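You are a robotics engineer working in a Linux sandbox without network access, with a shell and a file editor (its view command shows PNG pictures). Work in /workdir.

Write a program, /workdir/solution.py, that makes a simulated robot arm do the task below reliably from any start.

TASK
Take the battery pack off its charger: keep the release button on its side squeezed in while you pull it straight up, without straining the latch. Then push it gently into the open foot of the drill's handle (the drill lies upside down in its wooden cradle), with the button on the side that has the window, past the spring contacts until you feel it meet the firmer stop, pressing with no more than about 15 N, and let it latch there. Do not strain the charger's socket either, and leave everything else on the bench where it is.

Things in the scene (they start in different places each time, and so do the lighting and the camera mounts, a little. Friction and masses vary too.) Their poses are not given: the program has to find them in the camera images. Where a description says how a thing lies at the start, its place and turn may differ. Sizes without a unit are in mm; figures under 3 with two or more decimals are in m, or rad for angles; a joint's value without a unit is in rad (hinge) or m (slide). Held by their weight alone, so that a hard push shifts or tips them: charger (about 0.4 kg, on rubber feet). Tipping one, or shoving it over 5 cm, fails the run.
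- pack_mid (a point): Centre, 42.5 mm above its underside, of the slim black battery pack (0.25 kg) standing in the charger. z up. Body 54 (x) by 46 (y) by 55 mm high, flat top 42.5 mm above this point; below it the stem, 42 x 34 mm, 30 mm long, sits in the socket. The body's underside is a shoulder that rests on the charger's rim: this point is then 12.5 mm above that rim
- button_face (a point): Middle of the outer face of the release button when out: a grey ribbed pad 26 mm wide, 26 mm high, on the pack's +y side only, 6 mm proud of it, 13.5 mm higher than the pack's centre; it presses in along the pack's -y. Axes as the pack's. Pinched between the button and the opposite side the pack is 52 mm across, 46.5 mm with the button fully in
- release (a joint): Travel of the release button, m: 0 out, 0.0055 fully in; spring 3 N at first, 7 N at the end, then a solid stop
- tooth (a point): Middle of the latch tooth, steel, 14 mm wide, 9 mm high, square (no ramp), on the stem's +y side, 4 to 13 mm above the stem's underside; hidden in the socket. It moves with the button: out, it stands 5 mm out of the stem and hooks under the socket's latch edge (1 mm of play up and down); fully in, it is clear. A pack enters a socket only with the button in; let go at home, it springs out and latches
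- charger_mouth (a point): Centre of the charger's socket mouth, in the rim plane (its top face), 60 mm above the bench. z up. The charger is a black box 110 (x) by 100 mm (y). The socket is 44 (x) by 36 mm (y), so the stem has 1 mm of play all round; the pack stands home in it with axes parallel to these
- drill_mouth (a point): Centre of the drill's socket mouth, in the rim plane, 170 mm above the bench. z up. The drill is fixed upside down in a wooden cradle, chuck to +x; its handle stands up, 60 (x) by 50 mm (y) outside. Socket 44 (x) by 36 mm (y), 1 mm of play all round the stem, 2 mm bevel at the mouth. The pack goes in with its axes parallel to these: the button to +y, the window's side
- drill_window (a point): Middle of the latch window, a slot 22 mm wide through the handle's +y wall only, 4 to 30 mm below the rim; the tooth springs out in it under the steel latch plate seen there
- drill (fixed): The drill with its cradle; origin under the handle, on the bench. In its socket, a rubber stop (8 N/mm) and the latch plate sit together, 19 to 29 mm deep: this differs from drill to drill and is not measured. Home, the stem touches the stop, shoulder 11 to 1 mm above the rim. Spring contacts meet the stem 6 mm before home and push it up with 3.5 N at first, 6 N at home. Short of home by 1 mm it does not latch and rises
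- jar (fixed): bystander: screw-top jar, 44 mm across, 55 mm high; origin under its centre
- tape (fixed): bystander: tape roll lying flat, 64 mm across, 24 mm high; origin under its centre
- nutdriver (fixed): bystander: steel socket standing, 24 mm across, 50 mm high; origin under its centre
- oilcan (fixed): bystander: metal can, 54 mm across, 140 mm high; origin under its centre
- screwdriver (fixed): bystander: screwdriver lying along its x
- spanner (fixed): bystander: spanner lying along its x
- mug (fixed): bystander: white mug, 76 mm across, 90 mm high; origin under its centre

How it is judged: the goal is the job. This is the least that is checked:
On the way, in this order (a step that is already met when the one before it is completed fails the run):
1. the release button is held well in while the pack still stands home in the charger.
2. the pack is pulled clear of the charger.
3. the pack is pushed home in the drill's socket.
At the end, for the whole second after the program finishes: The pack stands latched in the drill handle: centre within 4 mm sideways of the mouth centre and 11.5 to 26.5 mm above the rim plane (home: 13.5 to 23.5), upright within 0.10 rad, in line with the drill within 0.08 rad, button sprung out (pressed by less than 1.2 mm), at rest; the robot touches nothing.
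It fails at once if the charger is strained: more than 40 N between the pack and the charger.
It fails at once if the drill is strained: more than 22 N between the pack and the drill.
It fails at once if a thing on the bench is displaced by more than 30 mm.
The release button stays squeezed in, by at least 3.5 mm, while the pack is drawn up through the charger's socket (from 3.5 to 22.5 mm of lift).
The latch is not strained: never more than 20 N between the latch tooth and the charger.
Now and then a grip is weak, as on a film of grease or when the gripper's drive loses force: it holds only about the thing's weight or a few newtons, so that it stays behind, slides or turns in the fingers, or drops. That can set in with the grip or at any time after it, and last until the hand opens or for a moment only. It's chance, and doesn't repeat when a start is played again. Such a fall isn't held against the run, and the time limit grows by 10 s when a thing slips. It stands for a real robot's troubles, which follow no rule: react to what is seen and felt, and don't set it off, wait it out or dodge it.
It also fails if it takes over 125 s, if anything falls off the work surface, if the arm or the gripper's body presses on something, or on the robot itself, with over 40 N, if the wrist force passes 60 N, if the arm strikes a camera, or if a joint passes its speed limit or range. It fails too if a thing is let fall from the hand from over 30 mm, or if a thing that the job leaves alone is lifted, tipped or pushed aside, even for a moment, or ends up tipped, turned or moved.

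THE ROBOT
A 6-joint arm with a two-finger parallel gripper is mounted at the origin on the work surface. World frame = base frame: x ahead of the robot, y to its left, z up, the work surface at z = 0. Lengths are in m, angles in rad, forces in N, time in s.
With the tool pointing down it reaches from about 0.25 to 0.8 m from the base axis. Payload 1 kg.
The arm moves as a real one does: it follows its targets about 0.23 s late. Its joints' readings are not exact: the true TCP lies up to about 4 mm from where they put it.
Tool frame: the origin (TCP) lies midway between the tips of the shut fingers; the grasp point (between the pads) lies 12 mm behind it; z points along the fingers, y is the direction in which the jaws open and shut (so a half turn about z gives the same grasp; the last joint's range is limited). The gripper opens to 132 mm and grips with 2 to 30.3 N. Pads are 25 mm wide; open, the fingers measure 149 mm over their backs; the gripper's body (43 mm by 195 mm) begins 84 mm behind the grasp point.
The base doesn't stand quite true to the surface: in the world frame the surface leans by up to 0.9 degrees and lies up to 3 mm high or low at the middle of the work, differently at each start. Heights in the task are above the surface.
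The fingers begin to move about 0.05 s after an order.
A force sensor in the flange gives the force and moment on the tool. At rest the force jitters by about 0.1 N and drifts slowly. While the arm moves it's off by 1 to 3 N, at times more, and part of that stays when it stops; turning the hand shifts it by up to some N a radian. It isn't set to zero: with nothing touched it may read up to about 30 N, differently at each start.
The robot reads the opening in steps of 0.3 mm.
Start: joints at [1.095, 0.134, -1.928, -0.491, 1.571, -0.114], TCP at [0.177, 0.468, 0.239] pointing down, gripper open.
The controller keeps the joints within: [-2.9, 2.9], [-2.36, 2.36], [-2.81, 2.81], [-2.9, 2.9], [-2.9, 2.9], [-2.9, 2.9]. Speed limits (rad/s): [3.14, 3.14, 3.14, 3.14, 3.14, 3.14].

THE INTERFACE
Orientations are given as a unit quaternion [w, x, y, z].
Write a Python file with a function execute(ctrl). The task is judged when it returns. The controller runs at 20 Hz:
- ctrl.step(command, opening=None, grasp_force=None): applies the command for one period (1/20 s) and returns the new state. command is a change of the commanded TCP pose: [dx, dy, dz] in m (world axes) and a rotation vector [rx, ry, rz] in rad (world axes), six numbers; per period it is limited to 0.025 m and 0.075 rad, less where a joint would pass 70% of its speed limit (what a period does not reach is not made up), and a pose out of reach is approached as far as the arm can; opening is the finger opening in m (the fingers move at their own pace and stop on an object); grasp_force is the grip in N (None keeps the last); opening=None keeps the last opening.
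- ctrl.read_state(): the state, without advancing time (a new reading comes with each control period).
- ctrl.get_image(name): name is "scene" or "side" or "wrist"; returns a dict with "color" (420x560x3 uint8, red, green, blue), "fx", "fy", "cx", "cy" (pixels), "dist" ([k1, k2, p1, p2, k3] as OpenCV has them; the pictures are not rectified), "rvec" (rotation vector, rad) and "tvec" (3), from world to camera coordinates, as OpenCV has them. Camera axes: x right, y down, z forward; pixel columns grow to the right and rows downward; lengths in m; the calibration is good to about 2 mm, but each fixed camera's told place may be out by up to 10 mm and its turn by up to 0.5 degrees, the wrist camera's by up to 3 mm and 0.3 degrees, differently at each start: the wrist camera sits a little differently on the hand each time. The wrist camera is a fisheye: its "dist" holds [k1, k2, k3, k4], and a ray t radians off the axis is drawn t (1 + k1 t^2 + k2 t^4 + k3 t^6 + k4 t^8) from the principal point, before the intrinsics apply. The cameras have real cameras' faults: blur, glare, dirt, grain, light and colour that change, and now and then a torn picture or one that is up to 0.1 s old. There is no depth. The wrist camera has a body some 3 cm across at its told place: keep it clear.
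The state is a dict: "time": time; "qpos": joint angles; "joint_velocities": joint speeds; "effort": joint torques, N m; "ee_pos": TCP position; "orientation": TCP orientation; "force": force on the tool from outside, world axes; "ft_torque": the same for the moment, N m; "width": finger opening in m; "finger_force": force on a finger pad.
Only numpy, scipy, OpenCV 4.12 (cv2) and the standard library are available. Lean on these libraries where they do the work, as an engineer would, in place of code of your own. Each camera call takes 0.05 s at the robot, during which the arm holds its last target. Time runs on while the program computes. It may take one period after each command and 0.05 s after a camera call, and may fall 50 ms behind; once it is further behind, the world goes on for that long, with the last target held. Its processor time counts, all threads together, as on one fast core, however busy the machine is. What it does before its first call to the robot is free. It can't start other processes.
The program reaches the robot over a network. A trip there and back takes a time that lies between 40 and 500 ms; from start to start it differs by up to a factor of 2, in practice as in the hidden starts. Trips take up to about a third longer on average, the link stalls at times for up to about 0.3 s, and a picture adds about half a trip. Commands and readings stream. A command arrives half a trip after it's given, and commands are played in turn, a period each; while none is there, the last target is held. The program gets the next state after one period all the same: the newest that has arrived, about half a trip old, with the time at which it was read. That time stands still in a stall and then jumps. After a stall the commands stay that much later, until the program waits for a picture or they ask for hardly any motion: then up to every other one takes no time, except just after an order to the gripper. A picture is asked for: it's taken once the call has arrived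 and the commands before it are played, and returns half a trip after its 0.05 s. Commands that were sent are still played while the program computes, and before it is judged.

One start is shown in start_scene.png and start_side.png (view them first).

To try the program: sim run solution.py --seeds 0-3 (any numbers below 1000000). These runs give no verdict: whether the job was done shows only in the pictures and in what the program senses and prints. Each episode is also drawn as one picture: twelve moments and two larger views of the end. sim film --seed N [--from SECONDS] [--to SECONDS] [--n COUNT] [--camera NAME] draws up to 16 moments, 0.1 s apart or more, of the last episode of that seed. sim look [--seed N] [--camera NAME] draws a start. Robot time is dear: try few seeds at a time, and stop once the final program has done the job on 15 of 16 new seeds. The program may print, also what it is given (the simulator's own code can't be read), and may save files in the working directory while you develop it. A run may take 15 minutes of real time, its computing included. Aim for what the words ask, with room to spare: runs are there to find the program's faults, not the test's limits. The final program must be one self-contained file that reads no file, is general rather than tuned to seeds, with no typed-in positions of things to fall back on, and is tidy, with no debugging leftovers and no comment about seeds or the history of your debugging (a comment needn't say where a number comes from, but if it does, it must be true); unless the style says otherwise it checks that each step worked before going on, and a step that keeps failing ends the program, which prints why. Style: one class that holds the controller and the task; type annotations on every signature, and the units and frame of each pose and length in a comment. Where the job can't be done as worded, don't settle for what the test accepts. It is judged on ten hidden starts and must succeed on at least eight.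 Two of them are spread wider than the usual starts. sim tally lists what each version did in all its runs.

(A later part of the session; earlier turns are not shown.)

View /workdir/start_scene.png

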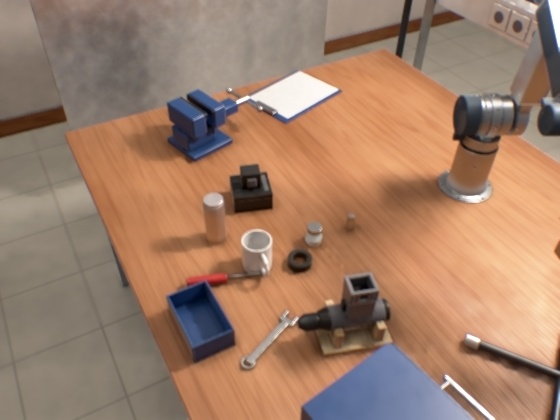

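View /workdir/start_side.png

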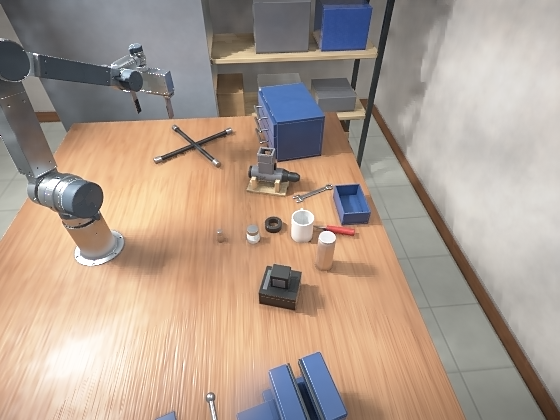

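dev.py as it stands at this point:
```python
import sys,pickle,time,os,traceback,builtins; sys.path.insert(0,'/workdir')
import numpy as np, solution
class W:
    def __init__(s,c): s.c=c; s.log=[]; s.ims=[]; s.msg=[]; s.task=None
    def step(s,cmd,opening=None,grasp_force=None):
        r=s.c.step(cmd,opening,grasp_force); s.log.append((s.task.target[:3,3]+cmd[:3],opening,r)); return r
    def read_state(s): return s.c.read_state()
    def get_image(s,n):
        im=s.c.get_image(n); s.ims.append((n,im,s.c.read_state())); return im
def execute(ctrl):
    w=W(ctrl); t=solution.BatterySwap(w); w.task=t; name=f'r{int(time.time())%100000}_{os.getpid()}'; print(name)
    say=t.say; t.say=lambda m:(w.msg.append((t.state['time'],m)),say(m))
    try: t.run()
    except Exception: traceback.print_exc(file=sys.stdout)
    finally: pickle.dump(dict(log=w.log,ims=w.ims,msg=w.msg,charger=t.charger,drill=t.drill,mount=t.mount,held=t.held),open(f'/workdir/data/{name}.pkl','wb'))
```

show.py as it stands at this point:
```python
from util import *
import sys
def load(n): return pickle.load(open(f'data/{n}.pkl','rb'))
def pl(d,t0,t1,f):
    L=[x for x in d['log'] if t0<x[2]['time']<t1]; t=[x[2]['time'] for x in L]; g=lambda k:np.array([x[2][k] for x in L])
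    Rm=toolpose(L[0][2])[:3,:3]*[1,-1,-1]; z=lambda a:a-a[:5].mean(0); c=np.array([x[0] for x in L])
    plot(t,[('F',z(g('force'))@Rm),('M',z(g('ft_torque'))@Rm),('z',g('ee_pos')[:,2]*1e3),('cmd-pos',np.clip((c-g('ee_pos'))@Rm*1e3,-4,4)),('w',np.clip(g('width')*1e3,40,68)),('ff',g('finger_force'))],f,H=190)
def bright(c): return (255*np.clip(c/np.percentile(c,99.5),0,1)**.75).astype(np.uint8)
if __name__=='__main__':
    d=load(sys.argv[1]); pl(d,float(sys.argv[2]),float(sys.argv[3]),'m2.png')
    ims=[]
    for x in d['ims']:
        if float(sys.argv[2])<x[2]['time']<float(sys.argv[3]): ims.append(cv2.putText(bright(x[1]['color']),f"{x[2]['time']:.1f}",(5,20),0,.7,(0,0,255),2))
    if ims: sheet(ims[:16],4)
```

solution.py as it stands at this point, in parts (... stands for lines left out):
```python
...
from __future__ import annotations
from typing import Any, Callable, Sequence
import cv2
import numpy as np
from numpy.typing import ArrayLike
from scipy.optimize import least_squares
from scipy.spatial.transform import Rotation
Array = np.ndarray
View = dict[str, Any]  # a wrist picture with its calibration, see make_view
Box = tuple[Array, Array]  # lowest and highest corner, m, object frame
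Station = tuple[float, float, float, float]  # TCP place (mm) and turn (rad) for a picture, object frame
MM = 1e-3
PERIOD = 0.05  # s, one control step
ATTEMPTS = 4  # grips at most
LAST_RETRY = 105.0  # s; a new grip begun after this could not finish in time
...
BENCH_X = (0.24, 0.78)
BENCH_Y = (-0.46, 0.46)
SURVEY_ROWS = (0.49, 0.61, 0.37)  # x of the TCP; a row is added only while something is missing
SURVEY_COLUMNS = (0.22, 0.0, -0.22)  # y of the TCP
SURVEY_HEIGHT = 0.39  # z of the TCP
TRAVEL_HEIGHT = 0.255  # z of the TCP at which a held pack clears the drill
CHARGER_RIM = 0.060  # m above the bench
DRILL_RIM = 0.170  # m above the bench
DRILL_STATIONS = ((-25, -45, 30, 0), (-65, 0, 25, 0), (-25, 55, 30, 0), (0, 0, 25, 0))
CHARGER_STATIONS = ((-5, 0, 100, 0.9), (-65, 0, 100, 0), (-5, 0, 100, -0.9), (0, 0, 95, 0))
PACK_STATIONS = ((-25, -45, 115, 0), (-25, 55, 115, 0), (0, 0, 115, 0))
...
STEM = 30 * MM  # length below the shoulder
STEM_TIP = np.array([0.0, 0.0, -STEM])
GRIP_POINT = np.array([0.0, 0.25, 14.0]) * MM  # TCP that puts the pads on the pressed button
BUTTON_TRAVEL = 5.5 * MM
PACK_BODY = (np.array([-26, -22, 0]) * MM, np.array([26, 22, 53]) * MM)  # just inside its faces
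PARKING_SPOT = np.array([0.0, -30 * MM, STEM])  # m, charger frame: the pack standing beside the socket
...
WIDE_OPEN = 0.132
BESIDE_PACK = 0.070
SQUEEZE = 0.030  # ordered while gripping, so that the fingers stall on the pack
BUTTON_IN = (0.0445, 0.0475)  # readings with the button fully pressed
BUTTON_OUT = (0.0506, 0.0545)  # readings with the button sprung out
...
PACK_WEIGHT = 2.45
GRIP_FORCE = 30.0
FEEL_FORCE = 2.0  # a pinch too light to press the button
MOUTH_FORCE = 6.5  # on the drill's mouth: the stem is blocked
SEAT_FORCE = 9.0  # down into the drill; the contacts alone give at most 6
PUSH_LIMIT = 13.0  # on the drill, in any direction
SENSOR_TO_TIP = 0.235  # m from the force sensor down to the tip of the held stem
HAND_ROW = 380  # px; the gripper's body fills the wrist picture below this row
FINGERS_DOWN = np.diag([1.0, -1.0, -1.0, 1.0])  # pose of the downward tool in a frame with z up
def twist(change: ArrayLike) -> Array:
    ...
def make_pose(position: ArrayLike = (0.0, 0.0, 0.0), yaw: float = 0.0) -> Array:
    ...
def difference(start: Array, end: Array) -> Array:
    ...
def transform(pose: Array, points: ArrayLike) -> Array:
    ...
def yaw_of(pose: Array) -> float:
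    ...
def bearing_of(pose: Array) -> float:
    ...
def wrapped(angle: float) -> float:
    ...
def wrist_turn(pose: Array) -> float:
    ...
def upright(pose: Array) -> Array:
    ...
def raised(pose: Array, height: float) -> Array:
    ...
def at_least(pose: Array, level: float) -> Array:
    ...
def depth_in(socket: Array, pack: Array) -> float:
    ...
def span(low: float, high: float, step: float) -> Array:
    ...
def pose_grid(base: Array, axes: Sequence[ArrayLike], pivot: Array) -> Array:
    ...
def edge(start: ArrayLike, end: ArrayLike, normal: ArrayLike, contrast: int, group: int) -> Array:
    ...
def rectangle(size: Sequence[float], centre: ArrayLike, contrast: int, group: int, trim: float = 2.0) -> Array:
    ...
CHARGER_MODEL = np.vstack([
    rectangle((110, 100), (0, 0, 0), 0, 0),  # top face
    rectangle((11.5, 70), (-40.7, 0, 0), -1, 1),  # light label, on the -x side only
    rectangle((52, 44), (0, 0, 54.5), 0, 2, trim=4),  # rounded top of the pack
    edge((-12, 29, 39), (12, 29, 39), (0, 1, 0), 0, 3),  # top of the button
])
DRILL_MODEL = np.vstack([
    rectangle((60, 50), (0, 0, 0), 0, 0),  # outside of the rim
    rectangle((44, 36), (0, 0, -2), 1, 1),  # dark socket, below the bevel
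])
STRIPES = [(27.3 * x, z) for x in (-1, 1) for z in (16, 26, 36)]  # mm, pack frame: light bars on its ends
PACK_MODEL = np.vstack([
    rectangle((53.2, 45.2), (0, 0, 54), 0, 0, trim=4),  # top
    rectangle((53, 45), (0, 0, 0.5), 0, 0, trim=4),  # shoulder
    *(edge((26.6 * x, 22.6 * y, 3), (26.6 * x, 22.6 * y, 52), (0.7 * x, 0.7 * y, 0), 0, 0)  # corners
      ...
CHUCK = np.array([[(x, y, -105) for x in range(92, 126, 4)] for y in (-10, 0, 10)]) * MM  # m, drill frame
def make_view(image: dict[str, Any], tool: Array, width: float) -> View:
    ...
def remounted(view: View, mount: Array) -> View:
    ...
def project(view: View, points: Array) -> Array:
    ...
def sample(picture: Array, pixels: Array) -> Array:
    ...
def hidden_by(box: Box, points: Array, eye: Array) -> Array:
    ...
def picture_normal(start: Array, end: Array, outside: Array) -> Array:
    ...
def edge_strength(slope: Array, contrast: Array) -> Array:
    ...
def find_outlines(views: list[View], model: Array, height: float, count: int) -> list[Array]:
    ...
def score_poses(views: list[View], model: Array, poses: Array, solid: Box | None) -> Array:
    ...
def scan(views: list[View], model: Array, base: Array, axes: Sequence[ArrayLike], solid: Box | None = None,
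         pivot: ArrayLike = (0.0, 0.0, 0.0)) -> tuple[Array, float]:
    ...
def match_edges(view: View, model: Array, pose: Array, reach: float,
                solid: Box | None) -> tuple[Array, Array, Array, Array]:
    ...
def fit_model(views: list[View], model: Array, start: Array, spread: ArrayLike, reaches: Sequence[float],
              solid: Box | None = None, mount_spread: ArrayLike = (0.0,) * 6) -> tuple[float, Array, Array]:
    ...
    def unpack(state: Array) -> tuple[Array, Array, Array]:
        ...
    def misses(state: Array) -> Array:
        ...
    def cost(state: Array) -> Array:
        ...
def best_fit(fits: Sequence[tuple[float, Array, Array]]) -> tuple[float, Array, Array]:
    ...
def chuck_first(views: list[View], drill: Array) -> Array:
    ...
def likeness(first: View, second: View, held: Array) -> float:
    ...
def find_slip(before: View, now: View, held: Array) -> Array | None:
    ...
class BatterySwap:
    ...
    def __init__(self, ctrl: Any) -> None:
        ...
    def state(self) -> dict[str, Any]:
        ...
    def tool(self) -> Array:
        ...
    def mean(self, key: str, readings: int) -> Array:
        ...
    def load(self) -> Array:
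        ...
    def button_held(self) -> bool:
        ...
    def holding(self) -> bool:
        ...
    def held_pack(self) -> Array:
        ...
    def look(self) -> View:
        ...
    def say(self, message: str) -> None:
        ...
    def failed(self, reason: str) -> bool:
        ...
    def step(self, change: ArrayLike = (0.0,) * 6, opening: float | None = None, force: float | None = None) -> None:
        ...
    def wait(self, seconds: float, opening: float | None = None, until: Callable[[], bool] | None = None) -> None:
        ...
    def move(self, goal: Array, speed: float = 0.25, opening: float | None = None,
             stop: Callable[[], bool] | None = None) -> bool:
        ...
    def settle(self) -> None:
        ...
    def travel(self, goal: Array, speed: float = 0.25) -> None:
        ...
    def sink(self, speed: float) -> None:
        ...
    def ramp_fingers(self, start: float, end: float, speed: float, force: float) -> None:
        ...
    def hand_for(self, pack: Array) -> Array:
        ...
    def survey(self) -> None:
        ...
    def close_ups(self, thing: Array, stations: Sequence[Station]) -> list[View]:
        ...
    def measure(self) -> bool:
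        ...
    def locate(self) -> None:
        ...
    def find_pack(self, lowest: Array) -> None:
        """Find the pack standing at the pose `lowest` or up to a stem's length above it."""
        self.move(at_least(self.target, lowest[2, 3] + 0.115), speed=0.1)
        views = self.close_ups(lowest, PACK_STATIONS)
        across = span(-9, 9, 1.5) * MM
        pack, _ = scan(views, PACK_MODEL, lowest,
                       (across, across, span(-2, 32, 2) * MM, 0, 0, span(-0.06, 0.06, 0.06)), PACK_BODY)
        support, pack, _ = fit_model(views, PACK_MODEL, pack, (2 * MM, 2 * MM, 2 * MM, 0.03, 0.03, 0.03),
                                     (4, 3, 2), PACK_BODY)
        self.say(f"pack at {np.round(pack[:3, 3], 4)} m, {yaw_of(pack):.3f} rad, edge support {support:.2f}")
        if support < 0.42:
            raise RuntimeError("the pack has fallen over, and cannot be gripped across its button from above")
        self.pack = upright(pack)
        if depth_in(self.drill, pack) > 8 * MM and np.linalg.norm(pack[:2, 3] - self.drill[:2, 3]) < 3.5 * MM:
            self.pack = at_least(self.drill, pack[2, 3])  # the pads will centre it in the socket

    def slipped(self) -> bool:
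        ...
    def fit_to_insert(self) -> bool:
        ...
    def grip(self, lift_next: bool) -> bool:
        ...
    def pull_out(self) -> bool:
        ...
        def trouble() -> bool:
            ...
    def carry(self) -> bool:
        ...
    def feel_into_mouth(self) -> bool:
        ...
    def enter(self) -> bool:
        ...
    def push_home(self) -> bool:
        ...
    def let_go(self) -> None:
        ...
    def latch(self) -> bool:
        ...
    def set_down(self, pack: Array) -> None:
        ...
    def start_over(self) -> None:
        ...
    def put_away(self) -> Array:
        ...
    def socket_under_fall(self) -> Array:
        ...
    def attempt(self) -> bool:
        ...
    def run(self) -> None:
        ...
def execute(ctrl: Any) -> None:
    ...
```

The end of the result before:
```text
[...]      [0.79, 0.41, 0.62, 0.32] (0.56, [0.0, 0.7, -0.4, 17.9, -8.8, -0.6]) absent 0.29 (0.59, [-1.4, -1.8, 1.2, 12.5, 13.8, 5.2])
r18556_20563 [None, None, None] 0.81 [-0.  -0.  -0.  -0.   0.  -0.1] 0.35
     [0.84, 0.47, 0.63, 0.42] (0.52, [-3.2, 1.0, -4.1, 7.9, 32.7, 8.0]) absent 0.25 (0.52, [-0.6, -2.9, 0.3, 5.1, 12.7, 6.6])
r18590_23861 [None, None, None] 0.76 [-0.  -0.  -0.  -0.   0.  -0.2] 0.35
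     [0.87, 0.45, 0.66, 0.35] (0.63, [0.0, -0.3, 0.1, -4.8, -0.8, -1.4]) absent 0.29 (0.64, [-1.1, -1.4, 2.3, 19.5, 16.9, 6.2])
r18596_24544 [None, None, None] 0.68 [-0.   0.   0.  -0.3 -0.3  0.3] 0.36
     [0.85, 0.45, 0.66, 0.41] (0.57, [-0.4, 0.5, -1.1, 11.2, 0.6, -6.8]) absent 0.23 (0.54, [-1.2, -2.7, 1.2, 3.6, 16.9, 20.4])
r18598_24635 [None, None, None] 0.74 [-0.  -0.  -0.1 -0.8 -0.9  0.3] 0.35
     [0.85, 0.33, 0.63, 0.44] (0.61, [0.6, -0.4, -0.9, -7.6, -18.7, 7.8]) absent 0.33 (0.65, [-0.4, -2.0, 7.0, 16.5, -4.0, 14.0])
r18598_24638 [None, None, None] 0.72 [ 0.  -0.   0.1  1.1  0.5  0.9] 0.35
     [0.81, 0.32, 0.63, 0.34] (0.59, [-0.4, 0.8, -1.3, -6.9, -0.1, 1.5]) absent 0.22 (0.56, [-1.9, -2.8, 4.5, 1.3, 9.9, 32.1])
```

```bash
cd /workdir; python3 - <<'E'
s=open('solution.py').read()
s=s.replace('''        if depth_in(self.drill, pack) > 8 * MM and np.linalg.norm(pack[:2, 3] - self.drill[:2, 3]) < 3.5 * MM:
            self.pack = at_least(self.drill, pack[2, 3])  # the pads will centre it in the socket
''','''        if lowest is self.charger:  # it may have been nudged
            self.charger = upright(fit_model(views, CHARGER_MODEL, lowest, (3 * MM, 3 * MM, MM, 0.01, 0.01, 0.05),
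                                             (10, 5, 3, 2), PACK_BODY)[1])
        for socket in (self.charger, self.drill):
            if depth_in(socket, pack) > 8 * MM and np.linalg.norm(pack[:2, 3] - socket[:2, 3]) < 5 * MM:
                self.pack = at_least(socket, pack[2, 3])  # the socket's sharp edges place it better than its own
''')
open('solution.py','w').write(s)
E
sim run dev.py --seeds 31,40,41,42 | grep -v drawn
```

```text
seed 31: ran (70.32 s, 1.6 s of it while the program computed)
  peaks (forces smoothed over 0.04 s; joint_speed as a share of its limit): {'wrist_N': 8.15, 'joint_speed': 0.46}
  printed:
    r19452_1010
       6.1 s  survey: edge support 0.74 for the drill, 0.80 for the charger
      25.3 s  charger at [ 0.6089 -0.3137  0.0631] m, -0.026 rad, edge support 0.78
      25.3 s  drill at [0.4986 0.1947 0.1737] m, -0.321 rad, edge support 0.78
      32.3 s  gripped, button in
      35.3 s  pulled clear
      51.5 s  stem in the socket
      60.3 s  at the stop, 23.9 mm deep, pressing with 10.6 N
      67.2 s  latched: the pack is 52.0 mm across its button
      68.7 s  done
seed 40: ran (71.98 s, 1.69 s of it while the program computed)
  peaks (forces smoothed over 0.04 s; joint_speed as a share of its limit): {'wrist_N': 8.59, 'joint_speed': 0.4}
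  printed:
    r19452_1013
       6.4 s  survey: edge support 0.67 for the drill, 0.54 for the charger
      26.3 s  charger at [ 0.5681 -0.2481  0.0648] m, -0.436 rad, edge support 0.85
      26.3 s  drill at [0.541  0.1973 0.1713] m, -0.155 rad, edge support 0.74
      33.3 s  gripped, button in
      36.4 s  pulled clear
      52.7 s  stem in the socket
      61.7 s  at the stop, 24.0 mm deep, pressing with 11.3 N
      68.8 s  latched: the pack is 52.0 mm across its button
      70.3 s  done
seed 41: ran (88.36 s, 2.49 s of it while the program computed)
  peaks (forces smoothed over 0.04 s; joint_speed as a share of its limit): {'wrist_N': 9.0, 'joint_speed': 0.39}
  printed:
    r19452_1014
       6.2 s  survey: edge support 0.69 for the drill, 0.80 for the charger
      23.8 s  charger at [0.4778 0.3225 0.0607] m, 0.328 rad, edge support 0.83
      23.8 s  drill at [ 0.5352 -0.1364  0.1772] m, 0.108 rad, edge support 0.79
      30.5 s  gripped, button in
      33.5 s  pulled clear
      49.0 s  stem in the socket
      59.5 s  no stop is felt: the pack slides in the fingers
      68.4 s  pack at [ 0.5327 -0.1375  0.1843] m, 0.103 rad, edge support 0.54
      74.3 s  gripped, button in
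      77.4 s  at the stop, 24.6 mm deep, pressing with 7.1 N
      85.2 s  latched: the pack is 52.0 mm across its button
      86.8 s  done
seed 42: ran (95.11 s, 2.82 s of it while the program computed)
  peaks (forces smoothed over 0.04 s; joint_speed as a share of its limit): {'wrist_N': 8.01, 'joint_speed': 0.41}
  printed:
    r19452_1015
       6.5 s  survey: edge support 0.69 for the drill, 0.67 for the charger
      26.1 s  charger at [0.4981 0.2436 0.0681] m, 0.201 rad, edge support 0.80
      26.1 s  drill at [ 0.4082 -0.2824  0.1731] m, 0.288 rad, edge support 0.71
      32.8 s  gripped, button in
      34.9 s  the pack has slipped by -15 mm and turned by -0.01 rad
      47.1 s  pack at [0.4985 0.2427 0.0675] m, 0.191 rad, edge support 0.57
      54.8 s  gripped, button in
      57.9 s  pulled clear
      74.4 s  stem in the socket
      85.0 s  at the stop, 28.1 mm deep, pressing with 11.1 N
      92.0 s  latched: the pack is 52.0 mm across its button
      93.5 s  done
4 run
```

```bash
cd /workdir; python3 -c "
from show import *
a=load('r19452_1014');b=load('r19452_1015')
pl(a,45,86,'m2.png');pl(b,30,60,'m3.png')
sheet([bright(x[1]['color'])[40:420,90:470] for x in a['ims'][11:]+b['ims'][11:]],6)"
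```

View /workdir/m2.png

View /workdir/m3.png

View /workdir/m.png

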